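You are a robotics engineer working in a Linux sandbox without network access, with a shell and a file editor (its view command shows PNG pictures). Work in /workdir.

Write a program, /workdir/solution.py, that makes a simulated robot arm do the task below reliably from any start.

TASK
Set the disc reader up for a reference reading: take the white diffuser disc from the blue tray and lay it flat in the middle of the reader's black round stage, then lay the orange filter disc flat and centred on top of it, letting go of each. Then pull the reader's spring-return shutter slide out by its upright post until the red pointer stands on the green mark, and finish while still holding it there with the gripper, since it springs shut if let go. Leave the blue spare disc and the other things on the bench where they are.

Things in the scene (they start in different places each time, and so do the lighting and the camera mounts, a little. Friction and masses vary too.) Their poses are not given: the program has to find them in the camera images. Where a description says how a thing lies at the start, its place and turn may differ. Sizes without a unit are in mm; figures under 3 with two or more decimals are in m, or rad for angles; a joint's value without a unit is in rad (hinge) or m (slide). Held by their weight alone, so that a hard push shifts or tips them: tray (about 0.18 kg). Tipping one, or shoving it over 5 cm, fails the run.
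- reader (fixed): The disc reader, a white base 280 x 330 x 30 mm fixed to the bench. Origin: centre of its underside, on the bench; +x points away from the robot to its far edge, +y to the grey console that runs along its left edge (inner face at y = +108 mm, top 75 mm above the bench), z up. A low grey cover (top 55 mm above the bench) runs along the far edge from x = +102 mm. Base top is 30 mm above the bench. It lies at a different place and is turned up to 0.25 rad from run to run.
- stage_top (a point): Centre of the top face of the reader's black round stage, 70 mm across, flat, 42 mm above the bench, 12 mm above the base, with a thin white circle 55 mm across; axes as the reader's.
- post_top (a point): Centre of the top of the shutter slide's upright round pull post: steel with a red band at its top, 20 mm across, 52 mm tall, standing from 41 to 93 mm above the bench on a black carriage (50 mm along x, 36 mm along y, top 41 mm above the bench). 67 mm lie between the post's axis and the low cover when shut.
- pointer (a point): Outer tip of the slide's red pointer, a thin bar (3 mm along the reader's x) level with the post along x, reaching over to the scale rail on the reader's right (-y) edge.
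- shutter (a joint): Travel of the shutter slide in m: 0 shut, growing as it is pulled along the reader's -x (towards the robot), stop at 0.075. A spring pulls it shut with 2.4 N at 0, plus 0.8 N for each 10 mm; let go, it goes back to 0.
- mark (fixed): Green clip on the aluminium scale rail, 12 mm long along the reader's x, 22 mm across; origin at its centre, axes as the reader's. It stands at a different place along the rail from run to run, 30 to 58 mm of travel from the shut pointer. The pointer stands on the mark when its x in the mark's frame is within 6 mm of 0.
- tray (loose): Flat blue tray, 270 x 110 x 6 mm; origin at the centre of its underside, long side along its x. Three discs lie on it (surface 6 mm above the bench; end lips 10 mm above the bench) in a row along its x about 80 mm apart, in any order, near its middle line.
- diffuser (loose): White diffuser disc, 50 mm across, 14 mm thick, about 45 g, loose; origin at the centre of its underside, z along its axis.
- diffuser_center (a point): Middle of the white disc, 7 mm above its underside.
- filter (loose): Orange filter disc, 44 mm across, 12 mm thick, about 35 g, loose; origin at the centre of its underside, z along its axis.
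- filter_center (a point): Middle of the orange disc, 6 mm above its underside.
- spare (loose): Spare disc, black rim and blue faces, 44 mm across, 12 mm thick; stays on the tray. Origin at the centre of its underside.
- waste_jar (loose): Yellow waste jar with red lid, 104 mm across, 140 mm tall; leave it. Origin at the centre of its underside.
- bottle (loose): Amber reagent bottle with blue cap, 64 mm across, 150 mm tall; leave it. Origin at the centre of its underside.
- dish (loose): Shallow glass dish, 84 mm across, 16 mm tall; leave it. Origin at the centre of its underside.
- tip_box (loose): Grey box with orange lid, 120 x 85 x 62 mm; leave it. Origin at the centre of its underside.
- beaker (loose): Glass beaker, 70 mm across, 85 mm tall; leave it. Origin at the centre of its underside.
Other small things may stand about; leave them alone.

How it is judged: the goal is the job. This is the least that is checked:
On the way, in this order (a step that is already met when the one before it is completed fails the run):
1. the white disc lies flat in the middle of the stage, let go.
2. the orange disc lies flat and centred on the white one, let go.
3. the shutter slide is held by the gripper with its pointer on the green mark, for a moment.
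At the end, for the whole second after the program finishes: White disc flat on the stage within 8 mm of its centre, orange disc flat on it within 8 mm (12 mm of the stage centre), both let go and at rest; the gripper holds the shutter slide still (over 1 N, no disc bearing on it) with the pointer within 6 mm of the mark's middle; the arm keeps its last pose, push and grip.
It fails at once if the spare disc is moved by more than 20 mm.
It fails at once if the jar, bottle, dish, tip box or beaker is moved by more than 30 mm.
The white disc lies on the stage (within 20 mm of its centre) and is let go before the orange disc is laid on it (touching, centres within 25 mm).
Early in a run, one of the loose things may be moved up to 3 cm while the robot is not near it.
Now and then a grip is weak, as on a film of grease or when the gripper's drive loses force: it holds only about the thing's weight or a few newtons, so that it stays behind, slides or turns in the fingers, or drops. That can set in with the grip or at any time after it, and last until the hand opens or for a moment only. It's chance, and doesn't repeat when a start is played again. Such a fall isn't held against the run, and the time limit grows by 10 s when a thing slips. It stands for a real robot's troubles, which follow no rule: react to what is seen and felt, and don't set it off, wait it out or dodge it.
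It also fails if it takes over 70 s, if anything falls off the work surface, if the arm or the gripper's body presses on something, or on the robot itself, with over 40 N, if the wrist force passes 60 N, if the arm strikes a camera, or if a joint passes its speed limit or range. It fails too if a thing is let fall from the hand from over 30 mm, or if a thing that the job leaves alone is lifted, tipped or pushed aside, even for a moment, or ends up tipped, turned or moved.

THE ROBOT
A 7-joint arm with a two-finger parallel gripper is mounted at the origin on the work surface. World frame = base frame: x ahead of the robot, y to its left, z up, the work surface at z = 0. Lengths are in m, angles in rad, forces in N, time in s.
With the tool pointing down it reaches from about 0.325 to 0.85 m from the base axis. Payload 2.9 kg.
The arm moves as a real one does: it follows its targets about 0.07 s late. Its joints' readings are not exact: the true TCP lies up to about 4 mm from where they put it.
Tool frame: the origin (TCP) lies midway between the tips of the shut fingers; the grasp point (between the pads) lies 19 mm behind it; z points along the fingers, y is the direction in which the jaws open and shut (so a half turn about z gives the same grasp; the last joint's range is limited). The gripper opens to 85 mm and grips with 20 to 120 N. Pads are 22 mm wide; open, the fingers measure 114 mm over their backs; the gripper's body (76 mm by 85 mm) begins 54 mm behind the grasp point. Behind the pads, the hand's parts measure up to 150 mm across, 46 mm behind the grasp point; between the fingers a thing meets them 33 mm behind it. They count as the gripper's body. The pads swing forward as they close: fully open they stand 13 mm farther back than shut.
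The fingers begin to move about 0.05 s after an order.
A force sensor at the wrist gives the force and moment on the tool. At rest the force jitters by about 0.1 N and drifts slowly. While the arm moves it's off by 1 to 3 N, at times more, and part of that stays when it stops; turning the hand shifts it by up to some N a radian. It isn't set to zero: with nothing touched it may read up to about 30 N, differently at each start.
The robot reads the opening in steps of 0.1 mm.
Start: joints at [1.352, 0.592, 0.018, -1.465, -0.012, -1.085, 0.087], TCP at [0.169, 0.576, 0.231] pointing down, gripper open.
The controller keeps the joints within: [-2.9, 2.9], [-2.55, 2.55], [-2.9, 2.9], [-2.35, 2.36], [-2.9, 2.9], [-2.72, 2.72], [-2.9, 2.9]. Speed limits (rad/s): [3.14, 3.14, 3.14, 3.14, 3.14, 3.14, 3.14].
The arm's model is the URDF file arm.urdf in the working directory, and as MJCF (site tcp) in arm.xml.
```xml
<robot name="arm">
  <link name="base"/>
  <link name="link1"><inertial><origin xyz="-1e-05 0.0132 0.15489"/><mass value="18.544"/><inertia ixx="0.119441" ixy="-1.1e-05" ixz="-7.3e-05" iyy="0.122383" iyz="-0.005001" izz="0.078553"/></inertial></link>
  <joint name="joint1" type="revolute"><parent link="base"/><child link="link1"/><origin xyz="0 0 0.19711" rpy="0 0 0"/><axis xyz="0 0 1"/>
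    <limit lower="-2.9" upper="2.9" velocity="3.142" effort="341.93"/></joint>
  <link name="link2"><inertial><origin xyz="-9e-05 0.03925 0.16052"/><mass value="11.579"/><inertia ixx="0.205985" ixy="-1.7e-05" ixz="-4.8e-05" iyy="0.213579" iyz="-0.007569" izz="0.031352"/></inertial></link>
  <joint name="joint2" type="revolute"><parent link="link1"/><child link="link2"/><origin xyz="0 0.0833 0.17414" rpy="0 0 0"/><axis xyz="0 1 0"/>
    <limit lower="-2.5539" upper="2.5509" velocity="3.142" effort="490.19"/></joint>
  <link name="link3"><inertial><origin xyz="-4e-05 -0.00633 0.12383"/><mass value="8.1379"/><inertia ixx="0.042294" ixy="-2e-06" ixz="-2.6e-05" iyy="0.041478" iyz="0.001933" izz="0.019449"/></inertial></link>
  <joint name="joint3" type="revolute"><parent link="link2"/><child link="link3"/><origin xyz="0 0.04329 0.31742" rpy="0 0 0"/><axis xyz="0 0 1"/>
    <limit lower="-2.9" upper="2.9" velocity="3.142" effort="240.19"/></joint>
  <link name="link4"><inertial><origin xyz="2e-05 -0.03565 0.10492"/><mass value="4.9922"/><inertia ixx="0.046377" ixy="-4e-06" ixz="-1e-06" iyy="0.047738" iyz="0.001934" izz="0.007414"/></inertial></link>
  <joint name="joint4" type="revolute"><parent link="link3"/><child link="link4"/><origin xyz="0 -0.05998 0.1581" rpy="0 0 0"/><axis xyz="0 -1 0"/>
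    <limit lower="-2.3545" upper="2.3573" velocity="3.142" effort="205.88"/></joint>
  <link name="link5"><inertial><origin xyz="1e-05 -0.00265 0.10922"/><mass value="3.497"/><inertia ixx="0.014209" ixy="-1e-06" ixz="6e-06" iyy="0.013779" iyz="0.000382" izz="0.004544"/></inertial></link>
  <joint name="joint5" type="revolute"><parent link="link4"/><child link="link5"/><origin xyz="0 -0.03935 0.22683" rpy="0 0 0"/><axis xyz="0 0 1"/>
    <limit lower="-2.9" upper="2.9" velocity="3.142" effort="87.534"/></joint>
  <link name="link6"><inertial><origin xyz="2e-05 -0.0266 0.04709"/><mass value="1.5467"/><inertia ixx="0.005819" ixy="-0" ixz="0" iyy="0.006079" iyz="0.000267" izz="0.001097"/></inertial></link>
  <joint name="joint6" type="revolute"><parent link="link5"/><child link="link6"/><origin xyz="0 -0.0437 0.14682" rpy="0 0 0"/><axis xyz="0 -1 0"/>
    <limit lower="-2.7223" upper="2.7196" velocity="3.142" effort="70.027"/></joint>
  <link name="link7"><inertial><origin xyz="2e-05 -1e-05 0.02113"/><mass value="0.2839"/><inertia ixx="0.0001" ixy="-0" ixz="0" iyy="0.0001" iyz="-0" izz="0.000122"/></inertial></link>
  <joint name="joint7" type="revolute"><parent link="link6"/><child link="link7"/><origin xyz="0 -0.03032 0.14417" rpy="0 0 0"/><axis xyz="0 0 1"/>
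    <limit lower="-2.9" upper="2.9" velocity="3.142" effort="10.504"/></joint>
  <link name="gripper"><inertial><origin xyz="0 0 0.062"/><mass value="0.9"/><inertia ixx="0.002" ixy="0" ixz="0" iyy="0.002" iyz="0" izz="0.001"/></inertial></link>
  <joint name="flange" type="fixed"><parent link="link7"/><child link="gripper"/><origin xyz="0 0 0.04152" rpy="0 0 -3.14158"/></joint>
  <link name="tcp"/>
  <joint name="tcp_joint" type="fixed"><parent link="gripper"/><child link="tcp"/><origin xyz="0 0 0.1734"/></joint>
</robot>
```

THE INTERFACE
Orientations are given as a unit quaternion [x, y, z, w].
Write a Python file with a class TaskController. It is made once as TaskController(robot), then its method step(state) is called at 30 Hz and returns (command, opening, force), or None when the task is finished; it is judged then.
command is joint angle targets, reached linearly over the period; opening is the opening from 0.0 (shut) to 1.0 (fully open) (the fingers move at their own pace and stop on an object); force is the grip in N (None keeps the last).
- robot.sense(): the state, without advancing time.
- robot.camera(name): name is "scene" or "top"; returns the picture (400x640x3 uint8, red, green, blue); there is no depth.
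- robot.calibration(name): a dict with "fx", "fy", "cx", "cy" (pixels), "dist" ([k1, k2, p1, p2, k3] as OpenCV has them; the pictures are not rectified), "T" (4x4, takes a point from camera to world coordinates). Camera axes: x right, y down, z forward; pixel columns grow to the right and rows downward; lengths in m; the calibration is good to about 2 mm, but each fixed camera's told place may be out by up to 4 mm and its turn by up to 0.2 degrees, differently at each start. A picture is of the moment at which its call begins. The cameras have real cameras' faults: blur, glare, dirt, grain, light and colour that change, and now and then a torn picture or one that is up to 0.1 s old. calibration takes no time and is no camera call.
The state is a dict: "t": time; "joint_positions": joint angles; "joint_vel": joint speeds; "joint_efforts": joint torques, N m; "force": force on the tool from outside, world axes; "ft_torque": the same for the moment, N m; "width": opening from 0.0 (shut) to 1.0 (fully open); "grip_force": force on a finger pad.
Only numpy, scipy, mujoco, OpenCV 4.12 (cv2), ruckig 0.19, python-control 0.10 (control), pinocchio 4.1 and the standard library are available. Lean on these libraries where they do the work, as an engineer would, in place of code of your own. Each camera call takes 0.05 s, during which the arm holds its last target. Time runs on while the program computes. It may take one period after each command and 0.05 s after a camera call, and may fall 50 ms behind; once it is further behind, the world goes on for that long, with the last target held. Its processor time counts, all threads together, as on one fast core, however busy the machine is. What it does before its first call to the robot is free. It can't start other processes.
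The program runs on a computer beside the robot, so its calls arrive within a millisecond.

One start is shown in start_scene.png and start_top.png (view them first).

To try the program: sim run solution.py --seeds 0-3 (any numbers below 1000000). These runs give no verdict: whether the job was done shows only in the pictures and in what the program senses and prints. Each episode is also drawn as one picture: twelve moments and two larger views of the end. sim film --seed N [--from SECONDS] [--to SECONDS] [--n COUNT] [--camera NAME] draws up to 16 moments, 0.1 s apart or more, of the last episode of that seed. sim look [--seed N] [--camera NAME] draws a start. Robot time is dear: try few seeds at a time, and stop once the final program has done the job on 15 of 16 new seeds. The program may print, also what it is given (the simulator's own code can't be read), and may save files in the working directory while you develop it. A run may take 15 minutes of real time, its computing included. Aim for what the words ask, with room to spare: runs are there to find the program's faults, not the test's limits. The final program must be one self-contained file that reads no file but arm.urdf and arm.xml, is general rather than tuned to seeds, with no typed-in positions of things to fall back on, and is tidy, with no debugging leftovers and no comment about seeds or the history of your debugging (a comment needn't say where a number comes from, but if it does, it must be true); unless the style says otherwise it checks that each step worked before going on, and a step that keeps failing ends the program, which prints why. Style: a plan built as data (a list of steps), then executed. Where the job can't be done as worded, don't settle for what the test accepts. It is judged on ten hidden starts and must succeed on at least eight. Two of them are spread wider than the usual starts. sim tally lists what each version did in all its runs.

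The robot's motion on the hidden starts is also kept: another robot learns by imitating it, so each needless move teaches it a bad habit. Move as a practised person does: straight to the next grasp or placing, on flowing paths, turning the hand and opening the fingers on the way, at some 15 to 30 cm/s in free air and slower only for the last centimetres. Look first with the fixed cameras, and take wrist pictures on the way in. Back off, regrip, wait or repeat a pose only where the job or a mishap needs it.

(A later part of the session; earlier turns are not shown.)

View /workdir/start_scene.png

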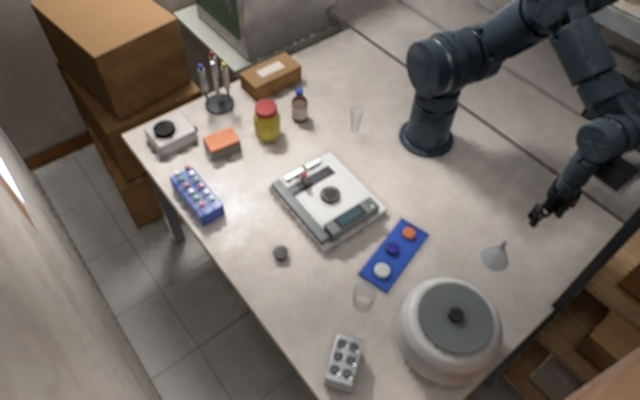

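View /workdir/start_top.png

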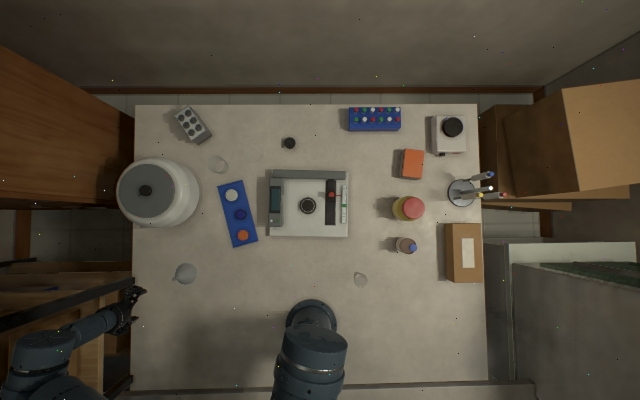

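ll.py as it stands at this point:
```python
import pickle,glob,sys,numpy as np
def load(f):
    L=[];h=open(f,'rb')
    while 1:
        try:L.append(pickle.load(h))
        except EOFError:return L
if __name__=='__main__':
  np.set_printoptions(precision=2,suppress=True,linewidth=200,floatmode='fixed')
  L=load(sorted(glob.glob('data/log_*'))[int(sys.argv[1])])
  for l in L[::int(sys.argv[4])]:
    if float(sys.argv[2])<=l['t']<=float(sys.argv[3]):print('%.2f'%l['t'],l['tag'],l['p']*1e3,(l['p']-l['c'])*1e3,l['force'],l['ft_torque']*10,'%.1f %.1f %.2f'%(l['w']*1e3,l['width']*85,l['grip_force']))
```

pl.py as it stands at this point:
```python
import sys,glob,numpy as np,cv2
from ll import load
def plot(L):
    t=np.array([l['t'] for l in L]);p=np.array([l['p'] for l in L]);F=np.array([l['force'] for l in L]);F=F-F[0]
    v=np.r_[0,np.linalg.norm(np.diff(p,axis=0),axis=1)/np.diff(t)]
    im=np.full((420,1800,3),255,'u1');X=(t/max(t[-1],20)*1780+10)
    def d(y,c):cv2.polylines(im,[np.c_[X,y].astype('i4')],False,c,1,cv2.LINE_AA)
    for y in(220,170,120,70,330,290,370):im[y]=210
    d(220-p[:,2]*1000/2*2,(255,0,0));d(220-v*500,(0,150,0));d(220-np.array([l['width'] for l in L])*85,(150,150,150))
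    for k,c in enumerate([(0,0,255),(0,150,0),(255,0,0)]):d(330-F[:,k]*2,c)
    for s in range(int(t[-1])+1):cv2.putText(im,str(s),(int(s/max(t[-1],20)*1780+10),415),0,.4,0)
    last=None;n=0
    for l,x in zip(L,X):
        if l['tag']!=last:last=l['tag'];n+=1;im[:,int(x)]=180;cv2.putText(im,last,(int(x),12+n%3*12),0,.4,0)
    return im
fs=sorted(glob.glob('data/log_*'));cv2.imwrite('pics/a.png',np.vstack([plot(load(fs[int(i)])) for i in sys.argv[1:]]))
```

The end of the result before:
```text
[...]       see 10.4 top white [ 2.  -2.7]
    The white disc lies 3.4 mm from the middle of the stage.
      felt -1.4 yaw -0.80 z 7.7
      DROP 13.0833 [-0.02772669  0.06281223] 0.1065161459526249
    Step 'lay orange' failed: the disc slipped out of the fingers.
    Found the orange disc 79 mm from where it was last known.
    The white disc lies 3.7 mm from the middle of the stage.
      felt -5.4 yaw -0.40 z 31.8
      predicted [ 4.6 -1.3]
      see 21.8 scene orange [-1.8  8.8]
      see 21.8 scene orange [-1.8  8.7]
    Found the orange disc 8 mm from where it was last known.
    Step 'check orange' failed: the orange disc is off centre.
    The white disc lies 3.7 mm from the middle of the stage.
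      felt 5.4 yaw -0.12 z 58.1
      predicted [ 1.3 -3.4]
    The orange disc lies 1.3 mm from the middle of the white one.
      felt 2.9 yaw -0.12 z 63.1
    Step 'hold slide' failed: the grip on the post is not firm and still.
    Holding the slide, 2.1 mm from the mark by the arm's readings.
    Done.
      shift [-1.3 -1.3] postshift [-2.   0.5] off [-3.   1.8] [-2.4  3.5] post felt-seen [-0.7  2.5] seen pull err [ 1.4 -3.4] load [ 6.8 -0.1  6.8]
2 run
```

```bash
cd /workdir; cat > l8.py <<'E'
import glob,numpy as np,cv2,sys,itertools
from ll import load
rows=[]
for f in sorted(glob.glob('data/log_*'))[-int(sys.argv[1]):]:
    L=load(f)
    for tag,S in itertools.groupby(L,key=lambda l:l['tag']):
        S=list(S)
        if tag.startswith('lay') and S[-1]['width']>.6:
            S=S[-48:];im=np.full((160,230,3),255,'u1');im[80]=im[40]=im[120]=200;g=S[-1]['c']
            for y,c in(([l['p'][0]-g[0] for l in S],(0,0,255)),([l['p'][1]-g[1] for l in S],(0,150,0)),([l['trim'][0] for l in S],(180,180,255)),([l['trim'][1] for l in S],(160,255,160)),([(l['p'][2]-g[2])/5 for l in S],(255,0,0))):
                cv2.polylines(im,[np.c_[np.arange(len(S))*4.5,80-np.array(y)*1e4].astype('i4')],False,c,1,cv2.LINE_AA)
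            rows.append(im)
rows+=[rows[0]*0]*(-len(rows)%7)
cv2.imwrite('pics/a.png',np.vstack([np.hstack(rows[i:i+7]) for i in range(0,len(rows),7)]))
E
python l8.py 13
```

View /workdir/pics/a.png

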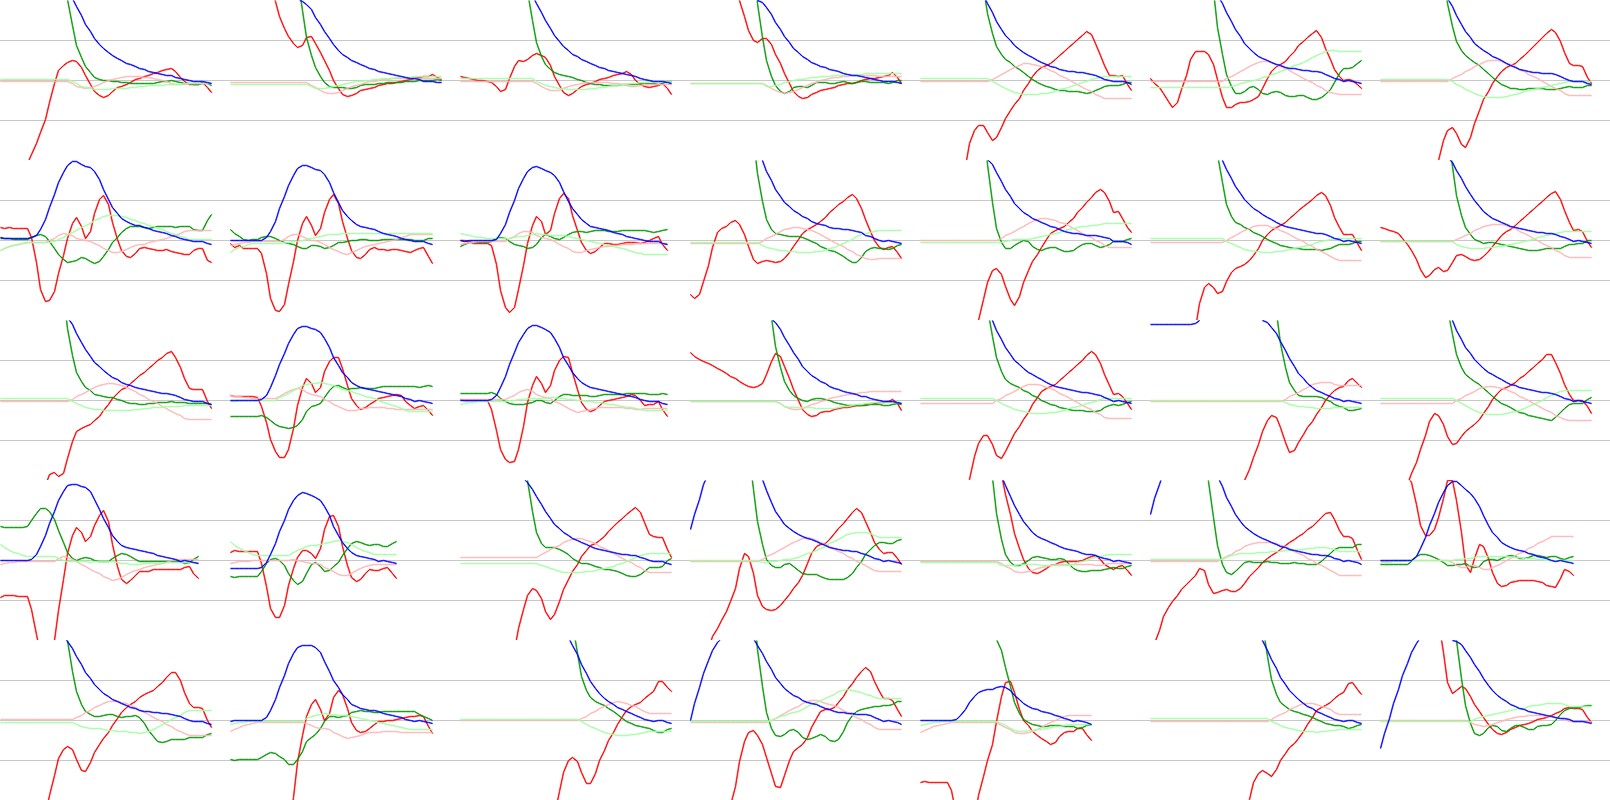

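```bash
cd /workdir; cp solution.py v3.py; cat edh.py > ed.py; cat >> ed.py <<'E'
R('''        position = np.r_[self.level.position[:2], self.height.position] + self.trim
        self.joints = self.kinematics.inverse(self.joints, position, self.yaw)
''','''        position = np.r_[self.level.position[:2], self.height.position]
        planned = self.kinematics.inverse(self.joints, position, self.yaw)
        direction = np.tanh((planned - self.joints) / DT / 0.006)
        self.friction_lead += 0.5 * (FRICTION_LEAD * direction - self.friction_lead)
        self.joints = planned
        trimmed = self.kinematics.inverse(planned, position + self.trim, self.yaw)
''')
R("return self.joints + lean,","return trimmed + self.friction_lead + lean,")
R("        self.opening = FULL_OPENING\n","        self.friction_lead = np.zeros(7)\n        self.opening = FULL_OPENING\n")
R("TOP_TOLERANCE, SCENE","FRICTION_LEAD = 0.004     # by which a joint's target leads it, so that it does not stick on reversing\nTOP_TOLERANCE, SCENE")
R("        if self.distance_to_go() < 0.001:\n","        if self.distance_to_go() < 0.001 and self.z < floor + 0.025:\n")
R("        if felt is not None:\n            change","        if felt is not None and disc is WHITE and place.base in (TRAY_TOP, STAGE_TOP):\n            change")
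R('''            return blocked + abs(yaw - handiest)
''','''            blocked += 3 * sum(abs(yaw - tried) < 0.45 for tried in self.blocked_yaws)
            return blocked + abs(yaw - handiest)
''')
R("        self.places = {}\n","        self.places = {}\n        self.blocked_yaws = []  # in which a finger has landed on something beside the present disc\n")
R('''        if touched:
            place.sure = False
            raise StepFailed("a finger landed on something")
''','''        if touched:
            place.sure = False
            self.blocked_yaws.append(yaw)
            raise StepFailed("a finger landed on something")
        self.blocked_yaws.clear()
''')
# the goal carries the jaw direction too
R('''    def swoop(self, goal, yaw, cruise, floor, to_touch):
        """Cross to `goal()`, which may shift, and sink to `floor`; returns whether something was touched."""''','''    def swoop(self, cruise, floor, to_touch):
        """Sink to `floor` as the hand nears its level goal; returns whether something was touched."""''')
R("        self.head_for(goal(), yaw)\n        while self.planned_z < cruise","        while self.planned_z < cruise")
R('''            if norm(goal() - self.goal) > 0:
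                self.head_for(goal(), yaw)
''','')
R("abs(yaw - self.yaw))","abs(self.goal_yaw - self.yaw))")
R("self.goal = np.array(xy)","self.goal, self.goal_yaw = np.array(xy), yaw")
B("    def travel(","    def search",'''    def travel(self, xy, yaw, opening, floor, cruise=CARRY_HEIGHT, to_touch=False):
        """Lift, cross and come down again in one movement; returns whether something was touched."""
        hand = self.hand
        distance = norm(xy - hand.xy)
        if distance < 0.04 and abs(yaw - hand.yaw) < 0.2:
            cruise = floor + 0.01 + 0.7 * distance
        yield from hand.lift(max(cruise, hand.planned_z))
        hand.opening = opening
        hand.head_for(xy, yaw)
        return (yield from hand.swoop(cruise, floor, to_touch))

''')
R("lambda: target.xy","target.xy");R("lambda: xy,","xy,")
B("        place, yaw = self.places[disc], self.jaw_yaw(disc)","        if touched:",'''        place = self.places[disc]
        floor = place.base + TIP_CLEARANCE - pad_setback(2 * disc.radius)
        en_route = place.base == TRAY_TOP and norm(place.xy - hand.xy) > 0.15
        if en_route and norm(self.stage - hand.xy) < 0.05:
            self.has_moved(disc, "scene")
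        camera, distance = disc.last_look
        look_state = "ahead" if en_route else "taken"

        def grasp_pose():
            return place.xy + self.offset_at(place.xy), self.jaw_yaw(disc)

        def look_on_the_way():
            nonlocal look_state
            if look_state == "ahead" and np.hypot(norm(place.xy - hand.xy), hand.z - floor) < distance:
                look_state = "due"
                hand.advance()  # The target stands still during a picture; a lead carries the arm through.
            elif look_state == "due":
                look_state = "taken"
                if self.has_moved(disc, camera):
                    if hand.z < floor + 0.05:
                        raise StepFailed("the disc is no longer under the hand")
                    hand.head_for(*grasp_pose())

        touched = yield from watched(self.travel(*grasp_pose(), disc.opening, floor), look_on_the_way)
''')
R("self.blocked_yaws.append(yaw)","self.blocked_yaws.append(hand.yaw)")
R("    glances: tuple    # (camera, distance still to go): looks at it on the way in, while it is in sight","    last_look: tuple  # (camera, distance still to go) for a look on the way in, in case it has been moved")
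R('(("top", 0.21),))','("top", 0.21))');R('(("scene", np.inf), ("scene", 0.032)))','("scene", 0.032))')
R("if en_route and norm(self.stage - hand.xy) < 0.05:","if en_route and disc is ORANGE:  # The hand is at rest, so this look costs no smoothness.")
R("self.hand.yaw if self.offsets_checked or disc is ORANGE else EASY_JAW_YAW","self.hand.yaw if self.offsets_checked or disc is ORANGE else EASY_JAW_YAW")
open('solution.py','w').write(s)
E
python ed.py; cat solution.py devtail.py > dev.py; sim run dev.py --seeds 14-17 | grep -v drawn; python l8.py 4; mv pics/a.png pics/b.png; python pl.py -3 -2 -1
```

View /workdir/pics/b.png

View /workdir/pics/a.png

```text
seed 14: ran (30.7 s, 0.35 s of it while the program computed)
  peaks (forces smoothed over 0.04 s; joint_speed as a share of its limit): {'wrist_N': 19.83, 'joint_speed': 0.58}
  printed:
    The mark is 40.3 mm from the shut pointer.
      felt 4.7 yaw -0.80 z 5.4
    Step 'lay white' failed: the disc slipped out of the fingers.
    Found the white disc 3 mm from where it was last known.
      felt -0.7 yaw -0.80 z 5.5
    Step 'lay white' failed: the disc slipped out of the fingers.
    Found the white disc 2 mm from where it was last known.
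      felt -2.0 yaw -0.80 z 5.5
      predicted [-1.5  0.8]
      see 18.7 scene orange [-1.4 -0.9]
      see 21.2 scene orange [2.4 1.9]
      see 21.7 top white [-3.   3.1]
    The white disc lies 4.3 mm from the middle of the stage.
      felt 5.4 yaw -1.20 z 6.5
      predicted [-4.2  2.6]
      see 27.2 scene orange [ 4.  -1.8]
    The orange disc lies 4.4 mm from the middle of the white one.
      felt 1.3 yaw 0.18 z 60.7
    Holding the slide, 0.8 mm from the mark by the arm's readings.
    Done.
      shift [6.  3.4] postshift [5. 5.] off [1.2 2.2] [ 2.9 -0. ] post felt-seen [-2.4 -1.1] seen pull err [4.2 0.7] load [ 5.   3.3 -0.6]
seed 15: ran (19.19 s, 0.24 s of it while the program computed)
  peaks (forces smoothed over 0.04 s; joint_speed as a share of its limit): {'wrist_N': 26.73, 'joint_speed': 0.5}
  printed:
    The mark is 42.2 mm from the shut pointer.
      felt 6.0 yaw -0.80 z 3.8
      predicted [-0.8 -0.6]
      see 9.5 scene orange [-1.3 -1.3]
      see 10.1 top white [ 2.7 -1.6]
    The white disc lies 3.1 mm from the middle of the stage.
      felt -2.7 yaw -0.80 z 6.4
      predicted [ 2.3 -0.3]
      see 15.1 scene orange [ 3.8 -2.4]
    The orange disc lies 4.5 mm from the middle of the white one.
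      felt 0.4 yaw -0.22 z 61.2
    Holding the slide, 0.5 mm from the mark by the arm's readings.
    Done.
      shift [3.2 2.9] postshift [2.  3.5] off [ 4.4 -2.5] [ 1.4 -1. ] post felt-seen [-1.9 -0.9] seen pull err [ 1.6 -4.8] load [ 5.7  0.  -5.8]
seed 16: ran (18.49 s, 0.24 s of it while the program computed)
  peaks (forces smoothed over 0.04 s; joint_speed as a share of its limit): {'wrist_N': 30.64, 'joint_speed': 0.6}
  printed:
    The mark is 40.0 mm from the shut pointer.
      felt 0.7 yaw -0.80 z 5.2
      predicted [-1.8  0.1]
      see 9.8 top white [-1.5 -0.4]
    The white disc lies 1.6 mm from the middle of the stage.
      felt 2.7 yaw -0.80 z 5.9
      predicted [-2.3  0.6]
      see 15.0 scene orange [ 1.4 -2.7]
    The orange disc lies 3.0 mm from the middle of the white one.
      felt 2.1 yaw -0.08 z 61.1
    Holding the slide, 1.2 mm from the mark by the arm's readings.
    Done.
      shift [ 3.8 10.5] postshift [ 5.5 14. ] off [1.8 3.9] [1.5 4.4] post felt-seen [-0.1 -0.3] seen pull err [1.4 1.1] load [ 5.6 -0.5  4.8]
seed 17: ran (19.66 s, 0.31 s of it while the program computed)
  peaks (forces smoothed over 0.04 s; joint_speed as a share of its limit): {'wrist_N': 28.55, 'joint_speed': 0.62}
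  printed:
    The mark is 51.9 mm from the shut pointer.
      felt 2.0 yaw -0.80 z 4.9
      predicted [-1.9  0.4]
      see 10.4 top white [-0.9  1.6]
    The white disc lies 1.8 mm from the middle of the stage.
      felt 4.0 yaw -1.00 z 6.3
      predicted [-1.   2.6]
      see 15.8 scene orange [ 5. -3.]
    The orange disc lies 5.8 mm from the middle of the white one.
      felt 1.3 yaw -0.07 z 61.0
    Holding the slide, 1.2 mm from the mark by the arm's readings.
    Done.
      shift [11.  -3.3] postshift [12.  -3.5] off [ 5.6 -2.6] [ 5.  -3.4] post felt-seen [-1.4 -0.7] seen pull err [ 2.1 -0.9] load [ 6.2 -1.1  4.8]
4 run
```

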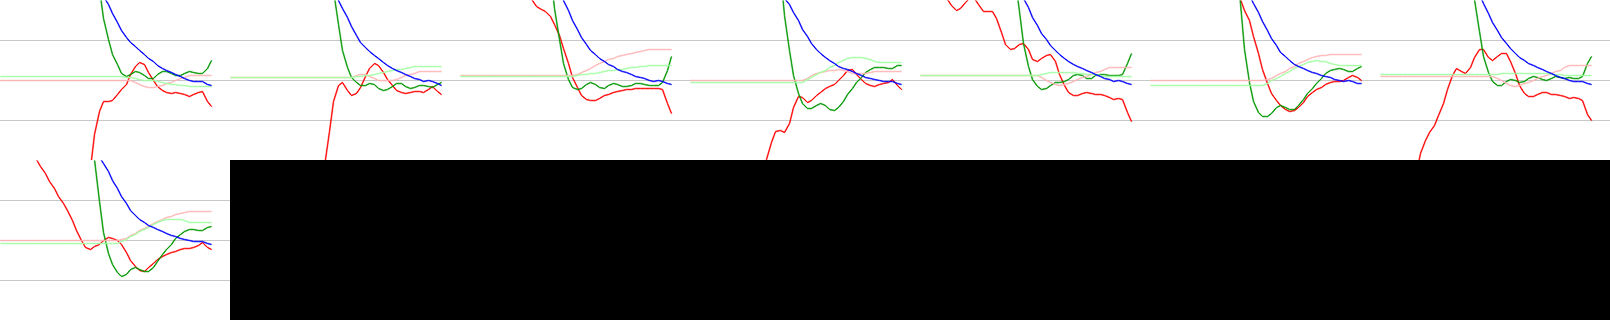

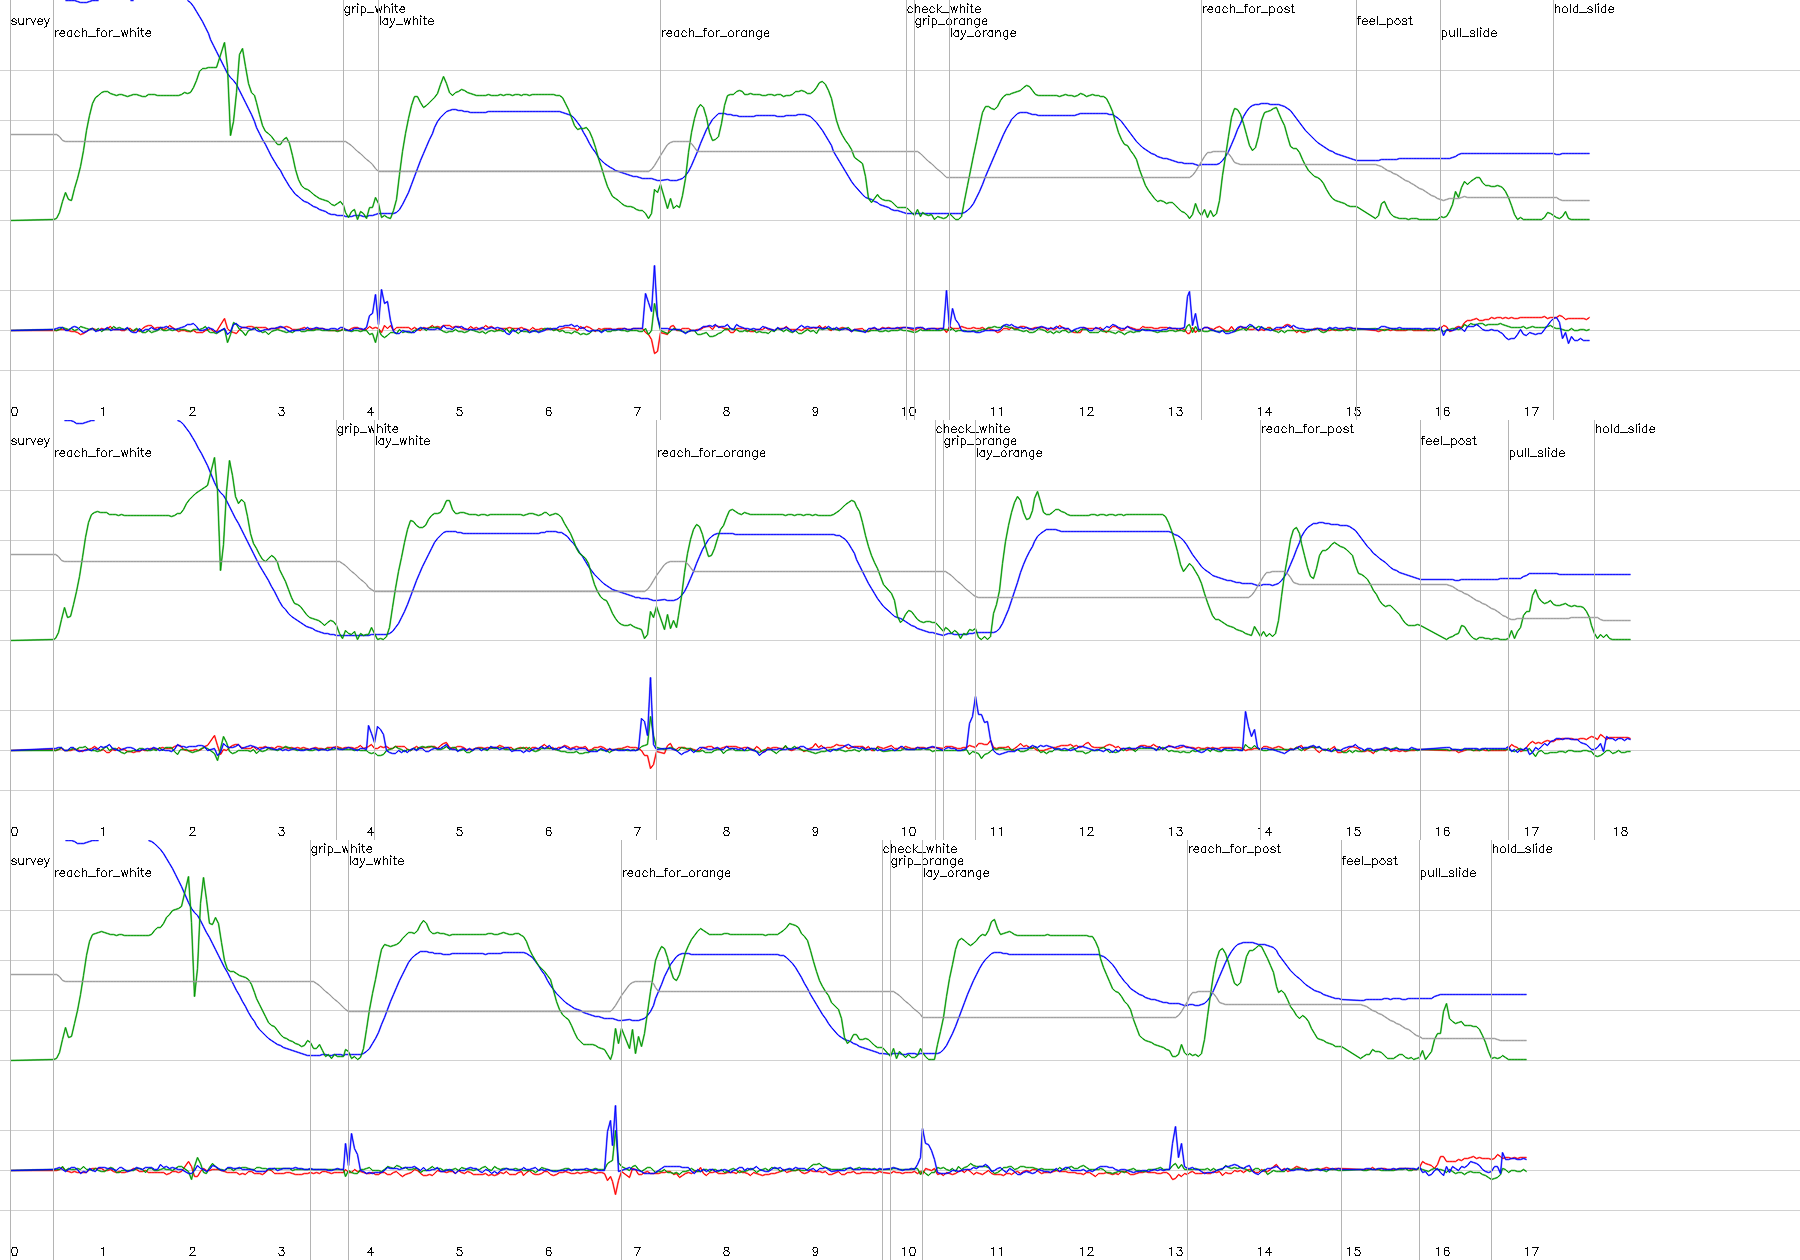

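```bash
cd /workdir; for i in -1 -2 -3 -4; do python - <<E
import glob
from ll import load
L=load(sorted(glob.glob('data/log_*'))[$i])
if L[-1]['t']>25:
    for l in L:
        if l['tag'] in('grip_white','lay_white') and l['t']<11.5 and l['width']<.65:print(round(l['t'],2),l['tag'],(l['p']*1e3).round(1),l['force'].round(1),round(l['width']*85,1),round(l['grip_force'],2))
E
done; cat edh.py > ed.py; cat >> ed.py <<'E'
B("FRICTION_LEAD =","TOP_TOL","ELBOW, ELBOW_LEAD = 3, 0.004  # its target leads it, or it would stick when it reverses in a descent\n")
B("        position = np.r_[self.level.position[:2], self.height.position]\n","        self.ticks += 1",'''        position = np.r_[self.level.position[:2], self.height.position]
        planned = self.kinematics.inverse(self.joints, position, self.yaw)
        if not (self.level.arrived and self.height.arrived):
            direction = np.tanh((planned - self.joints)[ELBOW] / DT / 0.006)
            self.elbow_lead += 0.5 * (ELBOW_LEAD * direction - self.elbow_lead)
        self.joints = planned
        target = self.kinematics.inverse(planned, position + self.trim, self.yaw)
        target[ELBOW] += self.elbow_lead
''')
R("trimmed + self.friction_lead + lean","target + lean");R("self.friction_lead = np.zeros(7)","self.elbow_lead = 0.0")
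R("self.height.halt([self.z + 0.0005])","self.height.halt([max(self.z, self.planned_z) + 0.0005])")
R("self.z - self.planned_z]\n","self.z - self.planned_z]\n        self.elbow_lead = 0.0\n")
open('solution.py','w').write(s)
E
python ed.py; cat solution.py devtail.py > dev.py; sim run dev.py --seeds 15-17 | grep -v drawn; python l8.py 3
```

View /workdir/pics/a.png

```text
3.45 grip_white [334.5 294.2   5.4] [ 4.4  3.3 -0.7] 52.7 0.57
3.48 grip_white [334.7 294.2   5.5] [ 4.8  3.2 -0.8] 50.1 0.55
3.52 lay_white [334.9 294.4   5.7] [ 4.6  3.1 -1.1] 48.8 22.82
3.55 lay_white [334.9 294.6   5.7] [4.4 3.  5. ] 48.8 23.43
3.58 lay_white [334.9 294.6   5.7] [2.7 4.  7.5] 48.8 23.67
3.62 lay_white [334.9 294.5   5.7] [4.1 4.  0. ] 48.8 22.99
3.65 lay_white [334.8 294.7   5.9] [ 4.1  4.2 -3.1] 48.8 22.86
3.68 lay_white [334.4 294.6   6.8] [ 4.6  4.2 -3.8] 48.8 22.86
3.72 lay_white [333.8 294.1   8.9] [ 4.1  3.4 -3.7] 48.8 22.86
3.75 lay_white [333.2 293.5  12.1] [ 5.   3.4 -2.7] 49.4 6.57
3.78 lay_white [332.7 293.1  16.3] [ 4.8  3.8 -3.3] 49.7 1.7
3.82 lay_white [332.5 292.8  21.6] [ 5.5  3.7 -3.3] 49.7 0.92
3.85 lay_white [332.6 292.8  27.9] [ 4.9  3.4 -3.3] 49.1 0.0
3.88 lay_white [333.1 293.2  34.9] [ 4.8  3.9 -2.3] 46.1 0.0
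3.92 lay_white [333.6 293.8  42.3] [ 4.6  5.1 -1.7] 41.0 0.0
3.95 lay_white [334.5 293.8  49.8] [ 4.2  4.8 -1.7] 35.7 0.0
3.98 lay_white [335.9 292.8  57.3] [ 3.7  5.2 -0.2] 30.5 0.0
4.02 lay_white [337.6 291.   64.5] [ 4.7  5.2 -0.4] 25.3 0.0
4.05 lay_white [339.7 288.2  71.5] [ 4.9  4.2 -1.3] 19.9 0.0
4.08 lay_white [342.4 284.4  78.4] [ 4.   4.7 -1.9] 14.5 0.0
4.12 lay_white [345.8 279.6  84.9] [ 2.2  4.2 -1.6] 9.2 0.0
9.41 grip_white [327.1 291.2   5.3] [ 4.1  3.7 -1.7] 52.7 0.0
9.44 grip_white [327.2 291.2   5.3] [ 4.7  3.4 -1.5] 50.1 0.05
9.47 grip_white [327.3 291.3   5.5] [2.8 2.7 4.9] 48.8 21.79
9.51 lay_white [327.3 291.4   5.6] [4.7 3.4 4.4] 48.8 23.1
9.54 lay_white [327.3 291.4   5.5] [2.6 3.7 9.8] 48.8 23.62
9.57 lay_white [327.3 291.4   5.6] [3.2 4.5 5.1] 48.8 23.2
9.61 lay_white [327.3 291.5   5.6] [4.3 3.  4.5] 48.8 23.18
9.64 lay_white [327.1 291.6   5.7] [ 4.3  3.7 -2.7] 48.8 22.86
9.68 lay_white [326.7 291.3   6.5] [ 5.4  4.1 -3.2] 48.8 22.86
9.71 lay_white [325.9 290.8   8.5] [ 4.5  4.3 -3.2] 49.1 12.62
9.74 lay_white [325.1 290.   11.5] [ 3.7  3.8 -3.9] 49.4 6.02
9.78 lay_white [324.9 289.6  15.7] [ 2.9  3.  -3.5] 49.6 3.01
9.81 lay_white [325.3 290.1  21.1] [ 4.3  3.9 -3. ] 49.6 1.78
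9.84 lay_white [326.1 290.8  27.5] [ 5.   3.6 -2.7] 47.8 0.0
9.88 lay_white [326.6 291.5  34.6] [ 2.7  4.2 -2.7] 42.6 0.0
9.91 lay_white [327.3 291.8  41.9] [ 1.9  5.1 -2.7] 37.5 0.0
9.94 lay_white [328.4 291.3  49.4] [ 4.   4.3 -2.2] 32.3 0.0
9.97 lay_white [329.7 290.1  56.8] [ 3.9  4.5 -1.7] 26.9 0.0
10.01 lay_white [331.3 288.2  64. ] [ 3.4  3.8 -3.1] 21.7 0.0
10.04 lay_white [333.4 285.5  71. ] [ 2.7  4.1 -2.4] 16.3 0.0
10.07 lay_white [336.2 281.7  77.9] [ 3.4  4.7 -2.5] 10.9 0.0
seed 15: ran (18.87 s, 0.12 s of it while the program computed)
  peaks (forces smoothed over 0.04 s; joint_speed as a share of its limit): {'wrist_N': 15.23, 'joint_speed': 0.5}
  printed:
    The mark is 42.2 mm from the shut pointer.
      felt -0.7 yaw -0.80 z 6.9
      predicted [ 1.  -0.9]
      see 9.7 scene orange [-1.7 -1.2]
    The white disc lies 1.4 mm from the middle of the stage.
      felt -2.7 yaw -0.80 z 7.6
      predicted [-0.2 -0.1]
      see 15.4 scene orange [-0.4  3. ]
    The orange disc lies 3.0 mm from the middle of the white one.
      felt 2.9 yaw -0.22 z 61.9
    Holding the slide, 0.6 mm from the mark by the arm's readings.
    Done.
      shift [3.2 2.9] postshift [2.  3.5] off [1. 1.] [0.9 0.4] post felt-seen [-1.  -0.9] seen pull err [ 2.1 -4.7] load [ 4.9 -1.9 -2.9]
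seed 16: ran (18.52 s, 0.14 s of it while the program computed)
  peaks (forces smoothed over 0.04 s; joint_speed as a share of its limit): {'wrist_N': 17.91, 'joint_speed': 0.6}
  printed:
    The mark is 40.0 mm from the shut pointer.
      felt -0.7 yaw -0.80 z 6.8
      predicted [-2.4 -0.1]
      see 9.9 top white [-2.9  0.2]
    The white disc lies 2.9 mm from the middle of the stage.
      felt -2.7 yaw -0.80 z 7.2
      predicted [-5.2 -0.3]
      see 15.2 scene orange [-4.1 -0.1]
    The orange disc lies 4.1 mm from the middle of the white one.
      felt 4.6 yaw -0.08 z 62.0
    Holding the slide, 0.7 mm from the mark by the arm's readings.
    Done.
      shift [ 3.8 10.5] postshift [ 5.5 14. ] off [0.5 5.3] [0.9 5. ] post felt-seen [0.5 0.3] seen pull err [ 3.  -0.3] load [6.  2.7 5.9]
seed 17: ran (31.51 s, 0.23 s of it while the program computed)
  peaks (forces smoothed over 0.04 s; joint_speed as a share of its limit): {'wrist_N': 17.97, 'joint_speed': 0.62}
  printed:
    The mark is 51.9 mm from the shut pointer.
      felt 3.4 yaw -0.80 z 6.6
    Step 'lay white' failed: the disc slipped out of the fingers.
    Found the white disc 4 mm from where it was last known.
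      felt -0.7 yaw -0.90 z 6.5
      predicted [-2.   0.5]
    The white disc lies 0.5 mm from the middle of the stage.
      felt -0.1 yaw -1.00 z 7.3
    Step 'lay orange' failed: the disc slipped out of the fingers.
    Found the orange disc 1 mm from where it was last known.
      see 21.8 scene orange [-1.3 -1.1]
    The white disc lies 0.5 mm from the middle of the stage.
      felt -0.1 yaw -1.00 z 7.5
      predicted [-1.7  0.7]
      see 28.0 scene orange [-0.4  2.1]
    The orange disc lies 2.2 mm from the middle of the white one.
      felt 4.6 yaw -0.07 z 61.6
    Holding the slide, 0.2 mm from the mark by the arm's readings.
    Done.
      shift [11.  -3.3] postshift [12.  -3.5] off [ 6.3 -3.4] [ 4.8 -3. ] post felt-seen [-1.3  0.2] seen pull err [ 3.2 -2.8] load [ 6.4  1.7 -1.3]
3 run
```

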